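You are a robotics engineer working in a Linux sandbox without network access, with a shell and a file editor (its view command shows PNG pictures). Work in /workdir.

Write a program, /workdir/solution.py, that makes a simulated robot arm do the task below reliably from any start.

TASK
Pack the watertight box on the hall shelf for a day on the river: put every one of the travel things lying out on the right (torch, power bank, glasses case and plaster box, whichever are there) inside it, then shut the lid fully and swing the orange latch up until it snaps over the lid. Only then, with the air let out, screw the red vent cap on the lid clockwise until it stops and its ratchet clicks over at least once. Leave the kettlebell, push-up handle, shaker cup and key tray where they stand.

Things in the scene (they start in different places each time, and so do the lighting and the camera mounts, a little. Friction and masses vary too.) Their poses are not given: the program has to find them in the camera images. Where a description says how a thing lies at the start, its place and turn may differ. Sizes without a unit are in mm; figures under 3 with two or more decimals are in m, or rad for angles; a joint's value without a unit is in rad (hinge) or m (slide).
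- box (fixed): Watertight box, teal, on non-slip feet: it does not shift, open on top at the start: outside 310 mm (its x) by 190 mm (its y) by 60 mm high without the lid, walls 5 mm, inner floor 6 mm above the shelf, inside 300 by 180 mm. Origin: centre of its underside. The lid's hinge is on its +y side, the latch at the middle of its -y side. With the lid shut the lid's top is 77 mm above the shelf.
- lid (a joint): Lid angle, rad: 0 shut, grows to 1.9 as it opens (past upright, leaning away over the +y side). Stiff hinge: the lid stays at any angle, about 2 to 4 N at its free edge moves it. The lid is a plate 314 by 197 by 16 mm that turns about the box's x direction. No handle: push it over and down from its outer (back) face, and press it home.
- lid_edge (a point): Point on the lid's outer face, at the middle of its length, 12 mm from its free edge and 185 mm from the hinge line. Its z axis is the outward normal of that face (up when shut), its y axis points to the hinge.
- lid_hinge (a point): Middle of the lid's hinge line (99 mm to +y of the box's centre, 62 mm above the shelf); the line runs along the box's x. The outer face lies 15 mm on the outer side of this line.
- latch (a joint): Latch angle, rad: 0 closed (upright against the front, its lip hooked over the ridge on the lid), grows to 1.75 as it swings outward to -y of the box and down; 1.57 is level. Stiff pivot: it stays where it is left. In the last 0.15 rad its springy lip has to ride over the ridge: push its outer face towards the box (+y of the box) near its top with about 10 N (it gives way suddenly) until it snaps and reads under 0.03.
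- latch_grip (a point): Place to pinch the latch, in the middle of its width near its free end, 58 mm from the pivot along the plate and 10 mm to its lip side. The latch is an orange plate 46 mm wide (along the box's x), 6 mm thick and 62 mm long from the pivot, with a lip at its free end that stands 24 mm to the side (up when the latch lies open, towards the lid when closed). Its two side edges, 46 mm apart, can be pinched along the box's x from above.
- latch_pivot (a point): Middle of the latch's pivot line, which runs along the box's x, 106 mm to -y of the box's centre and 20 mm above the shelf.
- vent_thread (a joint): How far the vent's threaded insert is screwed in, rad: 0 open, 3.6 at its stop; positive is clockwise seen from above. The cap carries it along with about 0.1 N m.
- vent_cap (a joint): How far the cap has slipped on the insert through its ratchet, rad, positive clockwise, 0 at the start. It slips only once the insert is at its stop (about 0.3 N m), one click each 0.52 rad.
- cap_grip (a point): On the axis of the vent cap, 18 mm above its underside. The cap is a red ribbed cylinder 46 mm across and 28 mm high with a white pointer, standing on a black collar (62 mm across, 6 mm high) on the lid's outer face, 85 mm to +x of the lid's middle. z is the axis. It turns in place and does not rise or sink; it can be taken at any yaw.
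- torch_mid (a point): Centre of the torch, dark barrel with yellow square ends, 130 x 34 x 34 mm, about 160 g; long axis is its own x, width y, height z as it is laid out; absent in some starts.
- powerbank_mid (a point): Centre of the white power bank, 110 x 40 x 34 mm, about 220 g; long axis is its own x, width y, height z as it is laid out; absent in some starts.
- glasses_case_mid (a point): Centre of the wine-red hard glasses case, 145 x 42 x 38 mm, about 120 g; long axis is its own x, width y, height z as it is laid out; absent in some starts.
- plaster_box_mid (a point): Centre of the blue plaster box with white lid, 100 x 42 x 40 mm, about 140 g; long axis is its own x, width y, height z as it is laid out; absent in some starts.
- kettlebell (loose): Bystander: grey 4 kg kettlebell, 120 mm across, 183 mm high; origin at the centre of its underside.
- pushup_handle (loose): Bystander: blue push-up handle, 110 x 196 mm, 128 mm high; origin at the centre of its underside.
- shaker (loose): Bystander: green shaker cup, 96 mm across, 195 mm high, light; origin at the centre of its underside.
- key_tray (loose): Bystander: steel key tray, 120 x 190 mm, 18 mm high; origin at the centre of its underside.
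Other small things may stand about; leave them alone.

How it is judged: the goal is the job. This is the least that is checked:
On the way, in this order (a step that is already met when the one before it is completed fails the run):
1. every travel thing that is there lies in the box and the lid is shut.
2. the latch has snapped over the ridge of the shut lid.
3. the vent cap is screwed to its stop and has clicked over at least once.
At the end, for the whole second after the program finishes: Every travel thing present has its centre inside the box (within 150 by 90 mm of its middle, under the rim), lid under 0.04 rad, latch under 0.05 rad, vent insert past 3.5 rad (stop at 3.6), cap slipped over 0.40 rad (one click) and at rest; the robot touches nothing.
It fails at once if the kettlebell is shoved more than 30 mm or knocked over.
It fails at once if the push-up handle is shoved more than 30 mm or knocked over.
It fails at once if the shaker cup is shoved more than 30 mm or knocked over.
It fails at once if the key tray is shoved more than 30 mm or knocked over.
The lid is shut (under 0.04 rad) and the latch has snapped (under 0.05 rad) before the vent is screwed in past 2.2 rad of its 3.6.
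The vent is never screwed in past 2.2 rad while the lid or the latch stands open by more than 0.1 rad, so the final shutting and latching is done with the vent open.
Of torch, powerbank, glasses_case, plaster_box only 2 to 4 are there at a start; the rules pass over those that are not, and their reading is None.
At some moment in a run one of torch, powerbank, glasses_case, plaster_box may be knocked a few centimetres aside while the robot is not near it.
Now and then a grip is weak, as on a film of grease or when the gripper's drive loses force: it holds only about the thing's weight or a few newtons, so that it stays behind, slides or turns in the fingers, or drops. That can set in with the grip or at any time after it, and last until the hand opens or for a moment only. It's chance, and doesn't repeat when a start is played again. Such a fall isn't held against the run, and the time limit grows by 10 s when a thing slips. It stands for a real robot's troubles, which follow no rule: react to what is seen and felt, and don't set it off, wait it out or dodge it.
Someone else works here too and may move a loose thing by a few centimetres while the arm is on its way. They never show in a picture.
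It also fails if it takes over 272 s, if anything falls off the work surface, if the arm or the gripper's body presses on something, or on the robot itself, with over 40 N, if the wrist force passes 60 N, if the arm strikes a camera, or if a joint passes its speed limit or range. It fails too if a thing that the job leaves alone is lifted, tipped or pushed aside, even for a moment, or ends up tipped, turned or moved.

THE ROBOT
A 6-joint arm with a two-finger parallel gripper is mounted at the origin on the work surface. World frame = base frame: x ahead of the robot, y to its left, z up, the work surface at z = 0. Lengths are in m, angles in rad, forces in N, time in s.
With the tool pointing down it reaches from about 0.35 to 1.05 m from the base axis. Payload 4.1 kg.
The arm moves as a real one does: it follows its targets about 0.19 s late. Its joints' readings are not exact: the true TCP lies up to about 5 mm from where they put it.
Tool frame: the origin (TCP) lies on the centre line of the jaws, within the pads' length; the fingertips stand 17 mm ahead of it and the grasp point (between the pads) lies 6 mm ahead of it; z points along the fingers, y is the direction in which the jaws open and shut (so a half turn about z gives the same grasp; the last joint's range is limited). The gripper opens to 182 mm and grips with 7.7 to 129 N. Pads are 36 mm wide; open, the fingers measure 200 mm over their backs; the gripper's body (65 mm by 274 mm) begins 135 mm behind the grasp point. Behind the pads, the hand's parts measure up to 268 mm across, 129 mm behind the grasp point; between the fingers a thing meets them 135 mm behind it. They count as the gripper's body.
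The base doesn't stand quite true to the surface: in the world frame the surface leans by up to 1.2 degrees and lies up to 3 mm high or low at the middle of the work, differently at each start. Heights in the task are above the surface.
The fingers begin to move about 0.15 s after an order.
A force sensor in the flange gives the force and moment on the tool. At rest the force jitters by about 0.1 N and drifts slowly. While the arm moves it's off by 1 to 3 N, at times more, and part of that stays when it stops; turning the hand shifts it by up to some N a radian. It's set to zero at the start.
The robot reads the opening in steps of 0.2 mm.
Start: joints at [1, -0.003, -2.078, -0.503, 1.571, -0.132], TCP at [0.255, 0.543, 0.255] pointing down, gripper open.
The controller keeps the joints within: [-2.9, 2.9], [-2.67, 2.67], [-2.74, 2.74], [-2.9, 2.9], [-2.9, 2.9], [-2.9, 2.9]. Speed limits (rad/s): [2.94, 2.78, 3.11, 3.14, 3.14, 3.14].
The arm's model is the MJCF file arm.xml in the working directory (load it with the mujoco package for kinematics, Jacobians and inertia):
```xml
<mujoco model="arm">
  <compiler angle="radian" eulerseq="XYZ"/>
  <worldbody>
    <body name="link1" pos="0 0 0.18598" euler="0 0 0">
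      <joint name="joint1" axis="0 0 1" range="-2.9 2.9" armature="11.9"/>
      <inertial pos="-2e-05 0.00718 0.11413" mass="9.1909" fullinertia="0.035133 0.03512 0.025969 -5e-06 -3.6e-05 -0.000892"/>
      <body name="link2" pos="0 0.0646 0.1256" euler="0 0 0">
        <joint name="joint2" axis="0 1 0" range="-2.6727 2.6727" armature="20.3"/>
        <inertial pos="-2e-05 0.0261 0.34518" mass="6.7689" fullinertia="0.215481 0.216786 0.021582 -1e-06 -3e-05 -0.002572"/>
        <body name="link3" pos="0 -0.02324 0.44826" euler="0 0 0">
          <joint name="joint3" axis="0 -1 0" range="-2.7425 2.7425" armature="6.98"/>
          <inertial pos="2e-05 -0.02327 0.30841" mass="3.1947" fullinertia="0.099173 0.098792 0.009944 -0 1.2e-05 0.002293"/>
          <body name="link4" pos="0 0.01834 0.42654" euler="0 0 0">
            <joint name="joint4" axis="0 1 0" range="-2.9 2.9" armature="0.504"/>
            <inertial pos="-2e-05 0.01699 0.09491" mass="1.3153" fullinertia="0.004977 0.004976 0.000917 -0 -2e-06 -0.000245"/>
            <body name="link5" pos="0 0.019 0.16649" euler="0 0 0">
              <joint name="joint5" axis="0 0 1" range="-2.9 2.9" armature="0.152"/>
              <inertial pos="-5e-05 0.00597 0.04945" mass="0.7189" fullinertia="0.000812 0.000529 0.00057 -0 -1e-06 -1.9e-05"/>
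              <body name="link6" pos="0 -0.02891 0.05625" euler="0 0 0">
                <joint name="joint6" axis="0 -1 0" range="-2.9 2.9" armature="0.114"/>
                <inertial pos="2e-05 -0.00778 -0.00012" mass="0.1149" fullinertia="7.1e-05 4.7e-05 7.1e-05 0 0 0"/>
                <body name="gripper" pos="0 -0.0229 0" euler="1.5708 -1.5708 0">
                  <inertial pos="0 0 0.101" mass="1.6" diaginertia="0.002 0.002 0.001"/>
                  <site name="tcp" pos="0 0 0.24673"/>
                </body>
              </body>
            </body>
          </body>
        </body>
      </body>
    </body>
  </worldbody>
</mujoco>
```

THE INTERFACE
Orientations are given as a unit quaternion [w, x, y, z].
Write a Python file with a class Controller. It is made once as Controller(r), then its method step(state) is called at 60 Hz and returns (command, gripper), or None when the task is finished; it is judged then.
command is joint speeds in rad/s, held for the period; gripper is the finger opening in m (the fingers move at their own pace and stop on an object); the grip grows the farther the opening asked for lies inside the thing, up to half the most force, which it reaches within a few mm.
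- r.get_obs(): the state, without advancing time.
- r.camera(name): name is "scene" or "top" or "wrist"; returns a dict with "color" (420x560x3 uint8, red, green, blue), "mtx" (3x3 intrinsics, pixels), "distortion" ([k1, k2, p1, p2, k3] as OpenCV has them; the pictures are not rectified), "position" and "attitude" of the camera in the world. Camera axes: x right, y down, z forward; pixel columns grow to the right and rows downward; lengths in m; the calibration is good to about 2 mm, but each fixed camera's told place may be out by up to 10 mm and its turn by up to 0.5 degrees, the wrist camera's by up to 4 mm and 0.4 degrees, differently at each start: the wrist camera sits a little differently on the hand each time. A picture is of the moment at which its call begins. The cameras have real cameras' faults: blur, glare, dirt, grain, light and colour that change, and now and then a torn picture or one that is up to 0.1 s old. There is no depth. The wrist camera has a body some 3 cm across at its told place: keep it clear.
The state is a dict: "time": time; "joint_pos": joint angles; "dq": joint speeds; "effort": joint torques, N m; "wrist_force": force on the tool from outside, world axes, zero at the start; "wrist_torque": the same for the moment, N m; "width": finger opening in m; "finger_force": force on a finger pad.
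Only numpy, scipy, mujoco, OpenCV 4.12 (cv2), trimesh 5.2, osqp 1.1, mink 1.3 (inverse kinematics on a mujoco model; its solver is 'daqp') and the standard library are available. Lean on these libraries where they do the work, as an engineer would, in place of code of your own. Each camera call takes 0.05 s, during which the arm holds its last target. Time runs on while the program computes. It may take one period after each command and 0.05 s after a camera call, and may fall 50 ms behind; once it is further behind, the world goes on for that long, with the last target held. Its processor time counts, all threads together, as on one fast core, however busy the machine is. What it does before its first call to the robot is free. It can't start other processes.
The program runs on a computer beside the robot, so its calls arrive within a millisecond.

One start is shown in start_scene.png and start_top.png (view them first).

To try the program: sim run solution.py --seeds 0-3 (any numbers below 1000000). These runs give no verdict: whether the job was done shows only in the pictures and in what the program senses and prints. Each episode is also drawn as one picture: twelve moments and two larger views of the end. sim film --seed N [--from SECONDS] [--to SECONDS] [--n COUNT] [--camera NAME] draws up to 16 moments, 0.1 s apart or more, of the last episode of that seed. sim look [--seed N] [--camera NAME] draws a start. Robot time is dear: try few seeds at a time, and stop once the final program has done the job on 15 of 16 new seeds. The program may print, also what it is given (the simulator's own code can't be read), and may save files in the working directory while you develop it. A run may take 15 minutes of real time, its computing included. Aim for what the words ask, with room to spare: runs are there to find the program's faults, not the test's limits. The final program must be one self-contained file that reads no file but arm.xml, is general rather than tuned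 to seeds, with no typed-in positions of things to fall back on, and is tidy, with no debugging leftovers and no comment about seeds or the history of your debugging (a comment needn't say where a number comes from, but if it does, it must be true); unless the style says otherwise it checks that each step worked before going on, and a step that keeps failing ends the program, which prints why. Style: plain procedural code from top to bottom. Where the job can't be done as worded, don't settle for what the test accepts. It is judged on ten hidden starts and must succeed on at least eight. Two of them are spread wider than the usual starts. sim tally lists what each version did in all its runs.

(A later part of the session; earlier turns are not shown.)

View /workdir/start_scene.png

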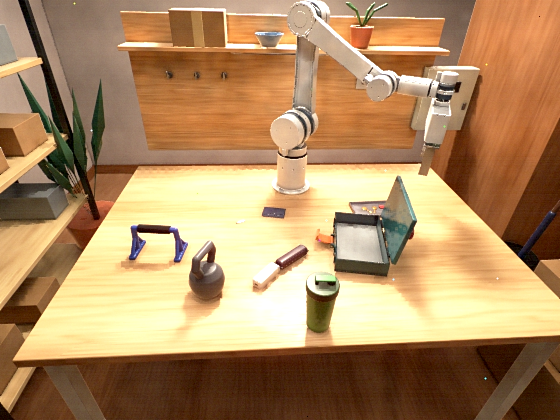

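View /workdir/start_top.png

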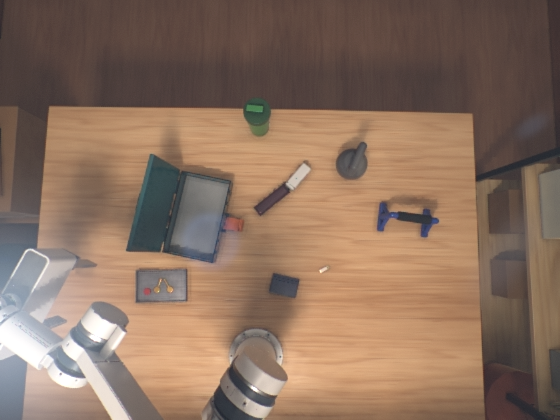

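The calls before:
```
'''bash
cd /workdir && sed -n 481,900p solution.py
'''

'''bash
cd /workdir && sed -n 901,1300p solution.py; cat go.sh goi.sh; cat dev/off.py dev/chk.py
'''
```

```text
    """Force at the fingers. Across them it is taken from the moment, which drifts far less when the hand turns."""
    axis = bot.level @ attitude(bot.pose)[:, 2]
    return (axis * (axis @ bot.state["wrist_force"]) + np.cross(bot.state["wrist_torque"], axis) / .265) @ bot.level


def joints(pose, q, rounds=2):
    turn = mink.SO3.from_matrix(bot.level @ attitude(pose))
    TASK.set_target(mink.SE3.from_rotation_and_translation(turn, bot.level @ pose[:3] + bot.origin))
    CONFIG.update(q)
    for _ in range(rounds):
        CONFIG.integrate_inplace(mink.solve_ik(CONFIG, [TASK], 1., "daqp", 1e-6, limits=[]), 1.)
    return CONFIG.q


def bearing(pose):
    return np.arctan2(pose[1], pose[0])


def within_twist(pose):
    """The same hand pose with its yaw in the turn that the last joint can reach."""
    return np.r_[pose[:3], bearing(pose) + wrap(pose[3] - bearing(pose)), pose[4:]]


def arm_fits(points, pose):
    """Whether the arm reaches the pose with its wrist link clear of the obstacles."""
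    q = joints(pose, np.array([bearing(pose), 0, -2.1, -.5, np.pi / 2, bearing(pose) - pose[3]]), 8)
    link = (np.linspace(CONFIG.data.xanchor[3], CONFIG.data.xanchor[5], 6) - bot.origin) @ bot.level
    room = np.linalg.norm(points[points[:, 2] > .1, None, :3] - link, axis=2).min(initial=1)
    return (np.abs(q) < JOINT_LIMITS - .03).all() and room > .06


def command(pose):
    """One control period: aim at the pose, and keep the grip at `bot.squeeze` newtons if that is set."""
    target = np.clip(joints(pose, bot.q), -JOINT_LIMITS, JOINT_LIMITS)
    speed = np.clip((target - bot.q) * RATE, -2.4, 2.4)
    bot.q, bot.pose = bot.q + speed / RATE, np.array(pose)
    if bot.squeeze:
        bot.opening += 8e-5 * (bot.state["finger_force"] - bot.squeeze) / RATE
        bot.opening = max(bot.opening, bot.state["width"] - .002, 0)
        if bot.state["finger_force"] > .3:
            bot.last_held = np.r_[tcp(), pose[3:]]
    yield speed, bot.opening


def wait(seconds):
    for _ in range(round(seconds * RATE)):
        yield from command(bot.pose)


def ease(seconds):
    u = np.linspace(0, 1, int(seconds * RATE) + 2)[1:]
    return u ** 3 * (10 - 15 * u + 6 * u * u)


def back_off(direction):
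    """Take the load off a contact at once; returns where the TCP was."""
    where = tcp()
    yield from command(bot.pose - np.r_[direction, 0, 0, 0] * .004)
    yield from command(np.r_[where - .003 * direction, bot.pose[3:]])
    return where


def move(goal, speed=.4, settle=0., limit=np.inf):
    """Go in a straight line. Returns False if it stopped because the force grew by `limit`."""
    start, zero = bot.pose, force()
    change = goal - start
    length = np.linalg.norm(change[:3]) + 1e-9
    seconds = max(length / speed, np.abs(change[3:]).max() / 1.1)
    seconds += min(.35, 2 * np.sqrt(seconds))
    for u in np.r_[ease(seconds), np.ones(round(settle * RATE))]:
        yield from command(start + u * change)
        if np.linalg.norm(force() - zero) > limit:
            yield from back_off(change[:3] / length)
            return False
    return True


def at_height(z, pose=None):
    pose = bot.pose if pose is None else pose
    return np.r_[pose[:2], z, pose[3:]]


def travel(goal, opening, height=TRAVEL):
    """Rise to `height`, set the fingers, go over to the goal and come to rest there."""
    if bot.pose[2] < height - .001:
        yield from move(at_height(height))
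    bot.opening = opening
    if goal[2] < height - .001:
        yield from move(at_height(height, goal))
    yield from move(goal, .25 if goal[2] < .09 else .4, .45)


def feel_down(z, limit=3., speed=CREEP):
    """Creep down to height z. Returns the TCP's place if something is met on the way, else None."""
    zero = force()
    for height in np.r_[np.arange(bot.pose[2], z, -speed / RATE), np.full(10, z)]:
        yield from command(at_height(height))
        if force()[2] - zero[2] > limit:
            return (yield from back_off(-UP))
    return None


def give_way(zero):
    """This period's shift of the hand's target that yields to the force on it; the arm is softest sideways."""
    load = force() - zero
    sideways = np.array([-np.sin(bearing(bot.pose)), np.cos(bearing(bot.pose)), 0])
    speed = 2.5e-4 * load + 3e-4 * sideways * (sideways @ load)
    return np.r_[speed + .8 * (tcp() - bot.pose[:3]), 0, 0, 0] / RATE     # the last term keeps it from winding up


def centre_on(width):
    """Centre the open jaws on a fixed part about this wide by feeling its sides one finger at a time."""
    jaw, faces = attitude(bot.pose)[:, 1], {}
    for _ in range(3):
        zero = force()
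        while bot.state["finger_force"] < 1.5 and bot.opening > width - .01:
            bot.opening -= .01 / RATE
            yield from command(bot.pose)
        gap, push, here = bot.state["width"] - bot.shut_width, (force() - zero) @ jaw, tcp() @ jaw
        if gap < width + .0008 or abs(push) < 1.5:
            return
        bot.opening = gap + .002
        faces[np.sign(push)] = here + np.sign(push) * gap / 2
        middle = np.mean([face - sign * width / 2 for sign, face in faces.items()])
        yield from move(bot.pose + np.r_[(middle - here) * jaw, 0, 0, 0], settle=.4)
        print('#  centre', round(gap,4), round(push,1), round(middle - here,4))
        if len(faces) == 2:
            return


def grip(squeeze, speed, least):
    """Close on a thing with a set force. False if the force does not come, the jaws shut to under `least` or one is blocked."""
    zero, settled = force(), 0
    while bot.state["finger_force"] < 4 and bot.opening > least - .004:
        bot.opening -= speed / RATE
        yield from command(bot.pose)
    bot.opening, bot.squeeze = bot.state["width"] - .0007, squeeze
    for _ in range(3 * RATE):
        yield from command(bot.pose)
        settled = settled + 1 if abs(bot.state["finger_force"] / squeeze - 1) < .3 else 0
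        if settled > 12 or bot.state["width"] < least or np.linalg.norm(force() - zero) > 35:
            break
    return settled > 12 and holding(least)


def holding(least):
    return bot.state["width"] > least and bot.state["finger_force"] > .3


def release(opening):
    bot.squeeze, bot.opening = 0, opening
    yield from wait(.45)


def look(camera):
    """Take a view from three pictures, with the hand and the arm blanked out."""
    shots = []
    for _ in range(3):
        shots.append(bot.robot.camera(camera))
        yield from wait(1 / RATE)
    place, turn = hand_in_world()
    fingers = [lattice((-.021, .021), s * (bot.state["width"] / 2 + np.array([-.005, .015])), (-.13, .02)) for s in (-1, 1)]
    hidden = [p @ turn.T + place for p in fingers + [lattice((-.04, .03), (-.145, .145), (-.21, -.129))]]
    if camera != "wrist":
        cube, links = lattice(*[(-.075, .075)] * 3), np.vstack([np.zeros(3), CONFIG.data.xanchor])
        hidden += [np.vstack([a + cube, b + cube]) for a, b in zip(links[:-1], links[1:])]
    view = make_view(shots, hidden)
    view.tool = turn
    view.place = view.place + (turn @ bot.mount if camera == "wrist" else 0)
    return relevel(view)


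def relevel(view):
    view.place, view.turn = (view.place - bot.origin) @ bot.level, bot.level.T @ view.turn
    return view


def look_from_top():
    view = yield from look("top")
    view.place += bot.top_shift
    return view


# ------------------------------------------------------------------ finding the box and the things

def find_box():
    """Locate the box, and with it the shelf's plane and the errors in the cameras' told places."""
    def hinge_on_left(poses):
        return np.cos(poses[:, 3]) > .5

    start = bot.pose
    for _ in range(3):
        top = yield from look("top")
        scene = yield from look("scene")
        bot.box = search([top, scene], "box", np.array([.6, .15, 0]), (.35, .45), .014, hinge_on_left)
        if bot.box is None:
            continue
        bot.box[3] = wrap(bot.box[3])
        yield from travel(on_box(0, -.05, .35, np.pi / 2), WIDE_OPEN)
        views = [(yield from look("wrist"))]
        bot.box = search(views, "box", bot.box, .15, .008, hinge_on_left)
        if quality(views, "box", bot.box) > .4:
            break
        yield from travel(at_height(.35, start), WIDE_OPEN)
    else:
        raise Failure("the box is nowhere to be seen")
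    bot.box[3] = wrap(bot.box[3])

    for x, y, yaw in ((-.02, .02, 0), (0, .01, -np.pi / 2)):
        yield from travel(on_box(x, y, .35, yaw), WIDE_OPEN)
        views.append((yield from look("wrist")))
    bot.box = fit_box_and_mount(views)[0]

    touches, height = [], FLOOR + TIP + .018
    for x, y in ((.09, 0), (-.01, -.055), (-.01, .055)):
        yield from travel(on_box(x, y, height, -np.pi / 2), 0., height + .015 if touches else .25)
        touch = yield from feel_down(height - .04, 2.5, .006)
        if touch is None:
            raise Failure("the box's floor is not felt where it should be")
        touches.append(touch)
        bot.shut_width = bot.state["width"]
        height = touches[0][2] + .006
    normal = np.cross(touches[2] - touches[0], touches[1] - touches[0])
    normal /= np.linalg.norm(normal)
    if normal[2] < np.cos(.04):
        raise Failure("the box's floor does not feel level")
    bot.level = Rotation.align_vectors([normal], [UP])[0].as_matrix()
    bot.origin = (touches[0] @ normal - FLOOR - TIP) * normal
    bot.pose = np.r_[(bot.pose[:3] - bot.origin) @ bot.level, bot.pose[3:]]

    views = [relevel(view) for view in views]
    bot.box, bot.mount, misfit = fit_box_and_mount(views)
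    for view in views:
        view.place += view.tool @ bot.mount
    if misfit > .003 or quality(views, "box", bot.box) < .35:
        raise Failure("the wrist camera's views of the box do not agree")
    shifts = lattice(*[np.arange(-.022, .0221, .001)] * 2, [0], [0])
    bot.top_shift = -shifts[np.argmax(score([relevel(top)], MODELS["box"], bot.box + shifts)), :3]
    top.place += bot.top_shift
    bot.lid, bot.latch = lid_angle([top, views[1]]), 1.55
    say(f"box at {bot.box.round(4)}, lid open by {bot.lid:.2f} rad")
    print('#', bot.mount.round(4), bot.top_shift.round(4), normal.round(4), round(misfit,4), [round(float(quality([v],'box',bot.box)),2) for v in views+[top]])
    return top


def is_inside(pose):
    x, y, _ = in_box_frame(pose)
    return abs(x) < .155 and abs(y) < .095


def fits_inside(name, poses):
    """For each pose, whether the thing's outline lies within the box's walls."""
    half = np.array(SIZES[name][:2]) / 2
    corners = spread(poses, lattice((-1, 1), (-1, 1)) * half, np.zeros(4)).reshape(-1, 3)
    local = (corners - bot.box[:3]) @ Rotation.from_euler("z", bot.box[3]).as_matrix()
    return (np.abs(local[:, :2]) < (.156, .096)).reshape(-1, 8).all(1)


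def is_perched(thing):
    """Whether its outline crosses a wall of the box or another thing, so that it must lie on top of that."""
    if thing.laid:
        return False
    flat = np.r_[thing.pose[:2], FLOOR, thing.pose[3]]
    others = [other for other in bot.things if other is not thing and other.laid]
    points = np.vstack([placed(bot.box, np.vstack(WALLS)), *parts_of(others)])
    return thing_room(np.c_[points, 0 * points[:, 0]], thing.name, flat[None])[0] < -.008


def is_packed(thing):
    return is_inside(thing.pose) and not is_perched(thing)


def box_parts():
    return [placed(bot.box, part) for part in box_shape()]


def find_bystanders(views):
    views = [without(view, box_parts()) for view in views]
    for name in ("shaker", "push-up handle", "kettlebell"):
        pose = search(views, name, bot.box * (1, 1, 0, 0) - (0, .4, 0, 0), .55, .009)
        print('#', name, None if pose is None else pose.round(3), [round(float(quality([v], name, pose)),2) for v in views])
        if quality(views, name, pose) > .35:
            bot.bystanders.append(Thing(name, pose, quality(views, name, pose)))
            views = [without(view, parts_of(bot.bystanders[-1:])) for view in views]


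def survey(top):
    """Look over the shelf to the right of the box and note whatever may be a travel thing."""
    views = [top]
    for reach in (.72, .55, .38):
        yield from travel(np.array([reach, min(bot.box[1] - .36, -.25), .4, 0, 0, 0]), WIDE_OPEN)
        views.append((yield from look("wrist")))
    if not bot.bystanders:
        find_bystanders(views)
    bot.things = [thing for thing in bot.things if is_packed(thing)]
    views = [without(view, box_parts() + parts_of(bot.bystanders)) for view in views]
    # The two white things can be taken for each other, so they are looked for even if one of that name is packed.
    done = {thing.name for thing in bot.things if thing.laid} & {"torch", "glasses case"}
    for name in [name for name in TRAVEL_THINGS if name not in done] + ["upturned plaster box"] * ("plaster box" in bot.missing):
        pose = search(views, name, np.array([.6, bot.box[1] - .45, 0]), (.42, .45),
                      allowed=lambda poses: np.hypot(*poses[:, :2].T) > .3)
        sure = quality(views, name, pose)
        print('#', name, None if pose is None else pose.round(3), [round(float(quality([v], name, pose)),2) for v in views])
        if sure > SURE - .07 and not any(name == other.name and np.linalg.norm(pose[:2] - other.pose[:2]) < .03
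                                         for other in bot.refuted):
            bot.things.append(Thing(name, pose, sure))
            views = [without(view, parts_of(bot.things[-1:])) for view in views]
    say("lying out: " + (", ".join(thing.name for thing in bot.things if not is_packed(thing)) or "nothing"))


def in_sight(view, thing):
    return outline_match(view, MODELS[thing.name], np.float32([thing.pose]), .003)[1][0] > .9


def follow(view, thing, span, gain=.15):
    """Move a thing to where the view shows it, if it matches better there by `gain`. Returns the quality of the match."""
    walls = [] if thing.laid else [placed(bot.box, wall) for wall in WALLS]
    view = without(view, walls + box_parts()[1:2] + parts_of(other for other in bot.bystanders if other is not thing))
    sure = quality([view], thing.name, refine([view], thing.name, thing.pose))
    if sure > SURE + .2:
        return sure
    taken = np.array([other.pose[:2] for other in bot.things if other is not thing and other.sure > SURE] + [(9, 9)])

    def allowed(poses):
        free = np.linalg.norm(poses[:, None, :2] - taken, axis=2).min(1) > .03
        return free & fits_inside(thing.name, poses) if thing.laid else free

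    for name in [thing.name] + ["upturned plaster box"] * (thing.name == "plaster box" and thing.dropped):
        pose = search([view], name, thing.pose, span, .005, allowed)
        match = quality([view], name, pose)
        print('#  follow', name, round(sure,2), round(match,2), None if pose is None else ((pose - thing.pose)*1000).round(0))
        if match > max(sure + gain, SURE - .15):
            thing.name, thing.pose, thing.tidy, sure = name, pose, False, match
    return sure


def litter(view, thing):
    """Obstacle points around a thing for whatever else the view shows lying on the shelf."""
    view = without(view, box_parts() + parts_of(bot.things + bot.bystanders)
                   + [placed(thing.pose, 1.25 * SHAPES[thing.name][0])])
    grid = lattice(*[np.arange(-.1, .1, .003)] * 2, [.008]).reshape(67, 67, 3) + thing.pose[:3]
    colour, seen = sample(view, grid)
    odd = np.uint8(seen & (colour[..., 1] > np.where(colour[..., 0] > -.5, .3, .75)))
    points = grid[cv2.morphologyEx(odd, cv2.MORPH_OPEN, np.ones((3, 3))) > 0]
    return np.c_[points, 0 * points[:, 0]]


def check_box():
    """Look into the box. A thing that was not felt to lie down there and is not seen either goes missing."""
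    sign = np.sign(bot.pose[3] - bot.box[3]) or 1
    yield from travel(on_box(0, -.04 * sign, TRAVEL, sign * np.pi / 2), WIDE_OPEN)
    view = yield from look("wrist")
    for thing in [thing for thing in bot.things if is_inside(thing.pose)]:
        thing.sure = follow(view, thing, .16)
        print('#  in box', thing.name, round(thing.sure,2), in_box_frame(thing.pose).round(3), thing.laid, is_packed(thing))
        if thing.sure < SURE - .1 and not thing.laid:
            bot.things.remove(thing)
        elif is_packed(thing):
            bot.missing.discard(thing.kind)


# ------------------------------------------------------------------ packing

def hand_for(pose, grasp, roll):
    """Hand pose that holds a thing at this pose."""
    return within_twist(np.r_[placed(pose, (grasp.offset, 0, grasp.height))[0], pose[3] + grasp.yaw, grasp.pitch, roll])


def thing_for(hands, grasp):
    """Poses of the held thing for these hand poses."""
    yaw = hands[:, 3:4] - grasp.yaw
    return np.c_[hands[:, :2] - grasp.offset * np.c_[np.cos(yaw), np.sin(yaw)], hands[:, 2] - grasp.height, yaw]


def plan_place(thing, grasp, points):
    """Hand pose that lays the thing in the box, which is filled from its far end; None if there is no room."""
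    spots = [(x, 0, yaw) for x in np.arange(.12, -.125, -.004) for yaw in (np.pi / 2, -np.pi / 2)]
    spots += list(product((.06, .03, 0, -.03, -.06), (-.05, -.03, .03, .05), (0, np.pi)))
    poses = np.array([on_box(x, y, FLOOR, yaw)[:4] for x, y, yaw in spots])
    room = thing_room(points, thing.name, poses) - .002
    spots, poses, room = np.array(spots)[room > .002], poses[room > .002], room[room > .002]
    for roll in (0, .08, -.08, .16, -.16) if len(poses) else ():
        hands = np.array([hand_for(pose, grasp, roll) for pose in poses])
        free = np.minimum.reduce([room, body_room(points, hands) - .008, finger_room(points, hands, grasp.width + .008)])
        twist = np.abs(hands[:, 3] - hand_for(thing.pose, grasp, 0)[3])
        cost = -spots[:, 0] + .5 * (spots[:, 1] != 0) + 80 * np.maximum(.008 - free, 0) + .001 * twist
        for i in np.argsort(np.where(free > .002, cost, np.inf))[:4]:
            if free[i] > .002 and arm_fits(points, hands[i]):
                return hands[i]
    return None


def grasps_of(name):
    """Ways to hold a thing, the plainest first: across it, also off its middle and with the hand leaning, or by its ends."""
    length, width, _ = SIZES[name]
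    offsets = (0, -.015, -.03) if name == "torch" else (0, -.015, .015, -.03, .03)
    holds = [(offset, yaw, BARREL if name == "torch" else width) for offset in offsets for yaw in (0, np.pi)]
    holds += [(0, yaw, length) for yaw in (-np.pi / 2, np.pi / 2)]
    grasps = []
    for (offset, yaw, span), pitch, roll, gap in product(holds, (0, -.2, .2, -.4, .4, -.55, .55),
                                                         (0, -.11, .11, -.22, .22), (.016, .011, .006)):
        if span < length or roll == 0:
            tips = max(.006, .003 + (span / 2 + gap + .009) * abs(roll))
            grasps.append(SimpleNamespace(
                offset=offset, yaw=yaw, pitch=pitch, roll=roll, width=span, opening=span + 2 * gap,
                height=tips + TIP * np.cos(pitch) + .015 * abs(np.sin(pitch)),
                cost=8 * abs(offset) + abs(pitch) + 2.5 * abs(roll) + 2 * (span == length) + 40 * (.016 - gap)))
    return sorted(grasps, key=lambda grasp: grasp.cost)


GRASPS = {name: grasps_of(name) for name in SIZES}


def plan_grasp(thing, clutter=np.empty((0, 4))):
    """The best grasp, by plainness and room around the hand, from which the thing can be laid in the box; or None."""
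    points, best, placeable = obstacles(thing), None, {}
    near = points[np.linalg.norm(points[:, :2] - thing.pose[:2], axis=1) < .24]
    tall = near[near[:, 2] > .09]
    for base in (.025, .044, RIM) if is_perched(thing) else (FLOOR * is_inside(thing.pose),):
        thing.pose[2] = base
```

```text
        for grasp in GRASPS[thing.name]:
            if best and grasp.cost >= best.cost:
                break
            hand = hand_for(thing.pose, grasp, grasp.roll)[None]
            body = body_room(tall, hand)[0]
            fingers = finger_room(near, hand, grasp.opening, 0.)[0] if body > .004 else 0
            if fingers <= 0:
                continue
            cost = (grasp.cost + 100 * max(.01 - fingers, 0) + 60 * max(.02 - body, 0) + .04 * abs(hand[0, 3] - bot.pose[3])
                    + 100 * np.clip(.004 - finger_room(clutter, hand, grasp.opening, grasp.width)[0], 0, .006))
            if (best is None or cost < best.cost) and arm_fits(points, hand[0]):
                hold = grasp.offset, grasp.yaw, grasp.pitch
                if hold not in placeable and len(placeable) < 12:
                    placeable[hold] = plan_place(thing, grasp, points) is not None
                if placeable.get(hold):
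                    best = SimpleNamespace(**{**vars(grasp), "cost": cost, "hand": hand[0], "room": (round(fingers,4), round(body,4))})
        if best:
            break
    return best


def inspect(thing):
    """Look at a thing from above and update its pose and its neighbours'. If it is not there, forget it and return None."""
    yaw = bearing(thing.pose) + wrap(thing.pose[3] - bearing(thing.pose), np.pi)
    hover = np.r_[thing.pose[:2], TRAVEL, yaw, 0, 0]
    hover[:2] *= max(1, .36 / np.linalg.norm(hover[:2]))
    yield from travel(hover, WIDE_OPEN)
    view = yield from look("wrist")
    sure = follow(view, thing, .18 if thing.dropped else .11)
    print('#  inspect', thing.name, round(sure,2))
    if sure < (SURE - .15 if thing.sure > SURE + .1 else SURE):
        say(f"no {thing.name} there")
        bot.things.remove(thing)
        if thing.sure < SURE + .1:
            bot.refuted.append(thing)
        return None
    thing.pose, thing.sure = refine([view], thing.name, thing.pose, .01), max(sure, thing.sure)
    for other in bot.things + bot.bystanders:
        if other is not thing and in_sight(view, other):
            follow(view, other, .06)
    return view


def is_clear(thing, start, goal, opening):
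    points, hands = obstacles(thing), np.linspace(start, goal, 12)
    return min(finger_room(points, hands, opening, 0.).min(), body_room(points, hands).min()) > .01


def pick(thing):
    """Find the thing again from close by and grip it. Returns the grasp, or None."""
    view = yield from inspect(thing)
    if view is None:
        return None
    if thing.sure > SURE + .2:
        bot.missing.add(thing.kind)
    if is_packed(thing) and not thing.in_the_way:
        return None

    clutter = litter(view, thing)
    grasp = plan_grasp(thing, clutter)
    if grasp:
        # A last look from close above and a little behind, in case it was moved while the arm came down.
        low = np.r_[grasp.hand[:2], thing.pose[2] + (.115 if np.hypot(*thing.pose[:2]) > .42 else .17), grasp.hand[3], 0, 0]
        behind = np.r_[placed(np.r_[thing.pose[:2], low[2], low[3]], (-.025, 0, 0))[0], low[3:]]
        yield from travel(behind, .11) if is_clear(thing, behind, low, .11) else travel(low, grasp.opening)
        before = thing.pose
        follow((yield from look("wrist")), thing, .07)
        if thing.pose is not before:
            say(f"the {thing.name} has been moved")
            grasp = plan_grasp(thing, clutter)
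    print('# ', grasp and {k: np.round(v,3).tolist() for k,v in vars(grasp).items() if k!='hand'})
    if grasp is None:
        thing.refused += 1
        if thing.refused > 2:
            raise Failure(f"there is no room to grip the {thing.name} and lay it in the box")
        return None
    hand = grasp.hand
    above = at_height(bot.pose[2], hand)
    if is_clear(thing, bot.pose, above, bot.opening):
        bot.opening = grasp.opening
        yield from move(above, .2, .1)
    else:
        yield from travel(above, grasp.opening)
    yield from move(at_height(hand[2] + .041, hand), .15, .3)
    if (yield from feel_down(hand[2] + .024)) is not None:
        say(f"a finger came down on something beside the {thing.name}")
        return None
    if (yield from move(at_height(hand[2] + .002, hand), .04, .1, limit=5)):
        yield from feel_down(hand[2])
    for _ in range(2):
        firm = yield from grip(15, .025, grasp.width - .012)
        width = bot.state["width"]
        if firm and width < grasp.width + .012:
            bot.missing.add(thing.kind)
            return grasp
        say(f"no firm grip on the {thing.name}, the fingers are {width * 1000:.0f} mm apart")
        yield from release(grasp.opening)
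        if abs(width - grasp.width) > .012:
            break
    yield from move(above, .15)
    return None


def carry_height(thing, grasp, goal):
    """The lowest TCP height at which the held thing gets to above the goal."""
    points = obstacles(thing)
    for height in (.115, .15, .19, .25):
        hands = np.linspace(at_height(height), at_height(height, goal), 30)
        if min(thing_room(points, thing.name, thing_for(hands, grasp)).min(), body_room(points, hands).min(),
               finger_room(points, hands, grasp.width).min()) > .02:
            return height
    return TRAVEL


def stow(thing, grasp):
    """Carry the gripped thing over and lay it in the box, or note where it slipped out of the fingers."""
    least, source = grasp.width - .012, bot.pose
    thing.laid = thing.tidy = thing.in_the_way = False
    yield from move(at_height(source[2] + .015), .1, .15)
    top = yield from look_from_top()
    for other in bot.things:
        if other.laid and in_sight(top, other):
            print('#  top sees', other.name, round(follow(top, other, .12, .2),2))
    goal = plan_place(thing, grasp, obstacles(thing))
    if goal is None:
        say(f"there is no room for the {thing.name} in the box after all")
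        yield from move(at_height(source[2] + .002), .03, .2, limit=4)
        yield from release(grasp.opening)
        return
    height = carry_height(thing, grasp, goal)
    for pose in (bot.pose, at_height(height), at_height(height, goal), at_height(goal[2] + .064, goal)):
        yield from move(pose, .25, .1)
        if not holding(least):
            say(f"the {thing.name} slipped out of the fingers")
            thing.pose = thing_for(bot.last_held[None], grasp)[0] * (1, 1, 0, 1)
            thing.dropped = True
            yield from release(grasp.opening)
            yield from move(at_height(bot.pose[2] + .03), .1)
            yield from inspect(thing)
            return
    yield from wait(.2)
    if ((yield from move(at_height(goal[2] + .043, goal), .03, .15, limit=4))
            and (yield from feel_down(goal[2] + .025)) is None
            and (yield from move(at_height(goal[2] + .005, goal), .03, .15, limit=4))):
        touch = yield from feel_down(goal[2] - .005)
        thing.laid = touch is not None and holding(least)
    print('#  placed', round(tcp()[2] - goal[2],4), thing.laid, in_box_frame(goal).round(3), goal[4:], height)
    thing.pose, thing.dropped = thing_for(goal[None], grasp)[0], not thing.laid
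    thing.tidy = thing.laid and abs(np.cos(thing.pose[3] - bot.box[3])) < .5
    yield from release(bot.state["width"] + .008)
    yield from move(at_height(bot.pose[2] + .035), .1)


def next_thing():
    """The loose thing that is easiest to pack. Else one in the box that takes up room or may not lie flat. Else None."""
    loose = [thing for thing in bot.things if not is_packed(thing)]
    costs = {thing: grasp.cost for thing in loose if (grasp := plan_grasp(thing))}
    if costs:
        return min(costs, key=costs.get)
    for thing in bot.things:
        doubtful = not thing.laid and thing.sure < SURE + .1
        if is_packed(thing) and not thing.tidy and not thing.in_the_way and (loose or doubtful) and plan_grasp(thing):
            thing.in_the_way = True
            return thing
    return min(loose, key=lambda thing: thing.refused, default=None)


def pack(top):
    """Put things into the box until a fresh look over the shelf finds no more."""
    yield from survey(top)
    for _ in range(12):
        thing = next_thing()
        if thing is None:
            yield from survey((yield from look_from_top()))
            if all(map(is_packed, bot.things)):
                break
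            continue
        grasp = yield from pick(thing)
        if grasp:
            yield from stow(thing, grasp)
        if thing in bot.things and is_inside(thing.pose) or thing.refused:
            yield from check_box()
    else:
        raise Failure("things still lie out after many tries")
    if bot.missing:
        raise Failure(f"the {' and the '.join(bot.missing)} cannot be found again")
    if len(bot.things) < 2:
        raise Failure("fewer than two travel things were found")
    say("in the box: " + ", ".join(thing.name for thing in bot.things))


# ------------------------------------------------------------------ lid, latch and vent

def shut_lid():
    """Sweep the lid over with the closed fingers and press it home."""
    def pushing(angle):
        y, z = lid_point(angle, .16, .015)
        overhang = .037 * max(-np.cos(angle), 0)
        return on_box(-.02, y + overhang + .018, z + TIP, -np.pi / 2)

    yield from travel(pushing(2.02), 0.)
    zero = force()
    for u in ease(5):
        yield from command(pushing(2.02 - 1.97 * u))
        if np.linalg.norm(force() - zero) > 15:
            yield from back_off(-UP)
            raise Failure("something keeps the lid from shutting")
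    yield from wait(.3)
    for _ in range(2):
        touch = yield from feel_down(LID_TOP + TIP - .005, 12, .004)
        if touch is not None and touch[2] - TIP < LID_TOP + .0025:
            bot.lid = 0.
            say(f"the lid is shut, its top at {(touch[2] - TIP) * 1000:.1f} mm")
            return
        yield from wait(.5)
    raise Failure("the lid does not press down to its shut height")


def look_at_latch(least=0.):
    views = []
    for x in (-.08, .1):
        yield from travel(on_box(x, -.135, .235, -np.pi / 2), WIDE_OPEN, .235)
        views.append((yield from look("wrist")))
    bot.latch = latch_angle(views, least)
    print('#  latch', bot.latch)


def best_lean(hand_at, pitches):
    """(pitch, roll) that keeps the hand's body clear of the bystanders on the path hand_at(latch angle, pitch, roll)."""
    points, rooms = obstacles(box=False), {}
    for lean in product(pitches, (0, -.1, .1, -.2, .2, -.3, .3)):
        hands = np.array([hand_at(angle, *lean) for angle in np.linspace(bot.latch, 0, 8)])
        rooms[lean] = body_room(points, hands).min() if arm_fits(points, hands[0]) else -1
    lean = min(rooms, key=lambda lean: abs(lean[0]) + 2 * abs(lean[1]) + 60 * max(.015 - rooms[lean], 0))
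    print('#  lean', lean, round(rooms[lean],4))
    if rooms[lean] < .002:
        raise Failure("a bystander leaves the hand no room at the latch")
    return lean


def raise_latch():
    """Pinch the latch by its side edges and swing it most of the way up."""
    def pinching(angle, pitch, roll):
        pose = on_box(0, *latch_point(angle, .058, .008), -np.pi / 2, pitch, roll)
        return pose - np.r_[.006 * attitude(pose)[:, 2], 0, 0, 0]

    lean = best_lean(pinching, (0, -.15, .15))
    start, opening = pinching(bot.latch, *lean), .064 + .05 * abs(lean[1])
    yield from travel(at_height(start[2] + .004, start), opening, .2)
    yield from feel_down(start[2])
    zero = force()
    yield from centre_on(.046)
    if (yield from grip(12, .01, .036)):
        bot.felt[0] = in_box_frame(tcp())[0] * (lean[1] == 0)
        shift = bot.pose - start
        for angle in bot.latch + (.4 - bot.latch) * ease(3.5):
            onward = (pinching(angle - .01, *lean) - pinching(angle, *lean)) / (.01 * .0585)
            step = give_way(zero)
            shift += step - onward * (step @ onward)
            yield from command(pinching(angle, *lean) + shift)
            if np.linalg.norm(force() - zero) > 28 or not holding(.036):
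                break
        yield from wait(.2)
    yield from release(opening + .01)


def snap_latch():
    """Push the raised latch home. Returns the y in the box's frame at which the push ended."""
    def pushing(angle, pitch, roll):
        # The hand leans outward so that the fingertips' edge bears on the plate and leaves the lip free to spring.
        pose = on_box(0, *latch_point(angle, .052, -.003), -np.pi / 2, pitch, roll)
        return pose - np.r_[attitude(pose) @ (-.0145, 0, TIP), 0, 0, 0]

    def face():
        return in_box_frame(tcp() + attitude(bot.pose) @ (-.0145, 0, TIP))[1]

    lean, start = best_lean(pushing, (.28,)), max(bot.latch, .1) + .25
    outside = pushing(start, *lean)
    inward = on_box(0, 1, 0)[:3] - on_box(0, 0, 0)[:3]
    outside[:3] -= .02 * max(bot.latch - .3, 0) * inward
    yield from travel(outside, 0., .2)
    zero = force()
    for u in ease(3 * (start - .2)):
        yield from command(pushing(start + (.25 - start) * u, *lean) + (1 - u) * (outside - pushing(start, *lean)))
        if np.linalg.norm(force() - zero) > 20:
            break
    for _ in range(8 * RATE):
        load = zero - force()
        if face() > -.103 or load @ inward > 22 or np.linalg.norm(load) > 35:
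            break
        yield from command(bot.pose + np.r_[inward, 0, 0, 0] * .006 / RATE)
    reached = face()
    bot.felt[1] = reached + .109
    yield from back_off(inward)
    yield from move(bot.pose - np.r_[.015 * inward, 0, 0, 0], .1, .1)
    print('#  face', round(reached,4), load.round(1))
    return reached


def close_latch():
    yield from look_at_latch(.9)
    for _ in range(6):
        if bot.latch > .85:
            yield from raise_latch()
            yield from look_at_latch()
            continue
        face = yield from snap_latch()
        missed = face > -.1035
        yield from look_at_latch(.9 * missed)
        if not missed and face > -.114 and bot.latch < .11:
            say("the latch has snapped")
            return
    raise Failure(f"the latch will not close, it stands at {bot.latch:.2f} rad")


def turn_cap(angle):
    """Grip the cap and turn it clockwise. Returns the torque with which it resisted at the end."""
    yield from move(at_height(LID_TOP + .012 + TIP), .25, .5)
    zero, start, torques = force(), bot.pose, [0.]
    yield from centre_on(.046)
    if (yield from grip(30, .01, .036)):
        for k in range(int(angle / .7 * RATE)):
            yield from command(bot.pose + give_way(zero) - [0, 0, 0, min(k / 15, 1) * .7 / RATE, 0, 0])
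            torques.append(-bot.state["wrist_torque"] @ hand_in_world()[1][:, 2])
            if np.linalg.norm(force() - zero) > 40:
                break
        yield from wait(.2)
    yield from release(.075)
    yield from move(np.r_[start[:3], bot.pose[3:]], settle=.1)
    return np.median(torques[-RATE:]) + bot.state["wrist_torque"] @ hand_in_world()[1][:, 2]


def screw_cap():
    """Turn the cap until its pointer has gone round by the whole thread and more than a click, against the ratchet."""
    above, turned_by = on_box(.085 + bot.felt[0], bot.felt[1], .2), 0.
    print('#  felt', bot.felt.round(4))
    for _ in range(5):
        stroke = np.clip(3.6 + 1.5 - turned_by, 1.6, 5.1)
        above[3] = max(bot.pose[3], bearing(above) - 2.6 + stroke)
        yield from travel(above, .07, .2)
        before = pointer_angle((yield from look("wrist")))
        torque = yield from turn_cap(stroke)
        yield from move(at_height(.2), settle=.5)
        after = pointer_angle((yield from look("wrist")))
        turned_by += (before - after + .5) % (2 * np.pi) - .5
        say(f"the cap has turned by {turned_by:.2f} rad and resisted with {torque:.2f} N m")
        if turned_by > 3.6 + .8 and torque > .16:
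            return
    raise Failure("the vent cap does not reach its ratchet")


def job():
    bot.q, bot.opening, bot.squeeze = np.array(bot.state["joint_pos"]), WIDE_OPEN, 0
    bot.felt = np.zeros(2)      # how far from where it was seen the latch was felt, in the box's frame
    bot.level, bot.origin, bot.mount = np.eye(3), np.zeros(3), np.zeros(3)
    bot.things, bot.bystanders, bot.refuted, bot.missing, bot.latch = [], [], [], set(), 1.6
    place, turn = hand_in_world()
    bot.pose = np.r_[place, np.arctan2(turn[1, 0], turn[0, 0]), 0, 0]
    try:
        top = yield from find_box()
        yield from pack(top)
        yield from shut_lid()
        yield from close_latch()
        yield from screw_cap()
        say("done")
    except Failure as failure:
        say(f"giving up: {failure}")
    yield from release(bot.state["width"] + .008)
    yield from move(at_height(max(bot.pose[2], .2)), .2, .3)


class Controller:
    def __init__(self, r):
        bot.robot = r
        self.job = job()

    def step(self, state):
        bot.state = state
        return next(self.job, None)
cat solution.py dev/rec.py > dev/x.py; sim run dev/x.py --seeds $1 > dev/last.txt; cat dev/last.txt >> dev/all.txt
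grep -v -e drawn -e printed: -e "^    # [a-ce-z\[]" -e "#  follow" -e "#  top sees" -e "#  centre" -e "#  lean" -e "#  inspect" -e "#  felt" -e "in box .* True True" dev/last.txt | sed 's/(forces smoothed.*limit)//; s/^    //'
(cat solution.py; echo "$2"; cat dev/inj.py dev/rec.py) > dev/x.py; sim run dev/x.py --seeds $1 > dev/last.txt; cat dev/last.txt >> dev/all.txt
grep -v -e drawn -e printed: -e "^    # [a-ce-z\[]" -e "#  top sees" -e "#  centre" -e "#  lean" -e "#  felt" -e "#  latch" -e "#  face" -e "in box .* True True" dev/last.txt | sed 's/(forces smoothed.*limit)//; s/^    //'
import sys; sys.path[:0]=['dev','.']
from lg import *
import solution as S
from solution import *
np.set_printoptions(precision=3,suppress=True,linewidth=200)
def view(p):
    i=p['info']; bot.level,bot.origin=p['level'],p['origin']
    for k in ('box','lid','latch','mount','top_shift'):
        if k in i: setattr(bot,k,i[k])
    h=list(p['hidden'])
    if p['mtx'][0,0]>400:
        R=bot.level@attitude(i['pose']); h[2]=lattice((-.04,.03),(-.145,.145),(-.21,-.129))@R.T+bot.level@i['pose'][:3]+bot.origin
    v=make_view([p],h)
    if p['mtx'][0,0]>400:
        v.place=v.place+bot.level@attitude(i['pose'])@i['mount']
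    elif 'top_shift' in i: v.place=v.place+i['top_shift']
    a=cv2.undistort(p['color'],p['mtx'],p['distortion'])[...,::-1].astype('f4'); m=np.median(a[:290])
    if m<70: a=np.log(a+8); a=(a-np.log(8))/(np.log(m*4+8)-np.log(8))*255
    v.rgb=np.clip(a,0,255).astype('u1').copy()
    return relevel(v)
def crop(v,name,poses,r=90,z=3):
    c=project(v,np.array(poses[0][:3])+[0,0,.03]); A=np.array([[z,0,z*(r-c[0])],[0,z,z*(r-c[1])]])
    im=cv2.warpAffine(v.rgb,A,(2*r*z,2*r*z),flags=cv2.INTER_CUBIC)
    for pose,col in zip(poses,((0,255,0),(0,0,255),(255,255,0))):
        e=MODELS[name].edges; pose=np.float32([pose]); c_,s=np.cos(pose[0,3]),np.sin(pose[0,3]); d=v.place-pose[0,:3]
        f=(c_*d[0]+s*d[1]-e[:,0])*e[:,4]+(c_*d[1]-s*d[0]-e[:,1])*e[:,5]>0
        for u in project(v,spread(pose,e[:,:2],np.where(f,e[:,3],e[:,2])))[0]: cv2.circle(im,tuple(np.int32(A@np.r_[u,1])),2,col,-1)
    return im
import sys; sys.path[:0]=['dev']
from off import *
import re
fs=re.findall(r'seed (\d+): .*?# (dev/w/\d+.pkl)',open('dev/last.txt').read(),re.S); rows=[]
for seed,f in fs:
    P,L=read(f); T=[p for p in P if p['mtx'][0,0]<400 and p['position'][2]>1.2]
    W=[p for p in P if p['mtx'][0,0]>400 and abs(p['info']['pose'][2]-.4)<.001]
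    if len(W)<6: continue
    out=[]
    for t in W[-1]['info']['bystanders']:
        a=refine([view(p) for p in W[:3]],t['name'],t['pose'],.006); b=refine([view(p) for p in W[-3:]],t['name'],t['pose'],.006)
        out.append(f"{t['name']} {((b-a)*1e3)[[0,1,3]].round(0)}")
    print(seed,*out)
    B=[p for p in P if p['mtx'][0,0]>400 and abs(p['info']['pose'][2]-.3)<.001][-1]
    rows+=[W[1],W[-2],B,P[-1]]
sheet(rows[:32])
```

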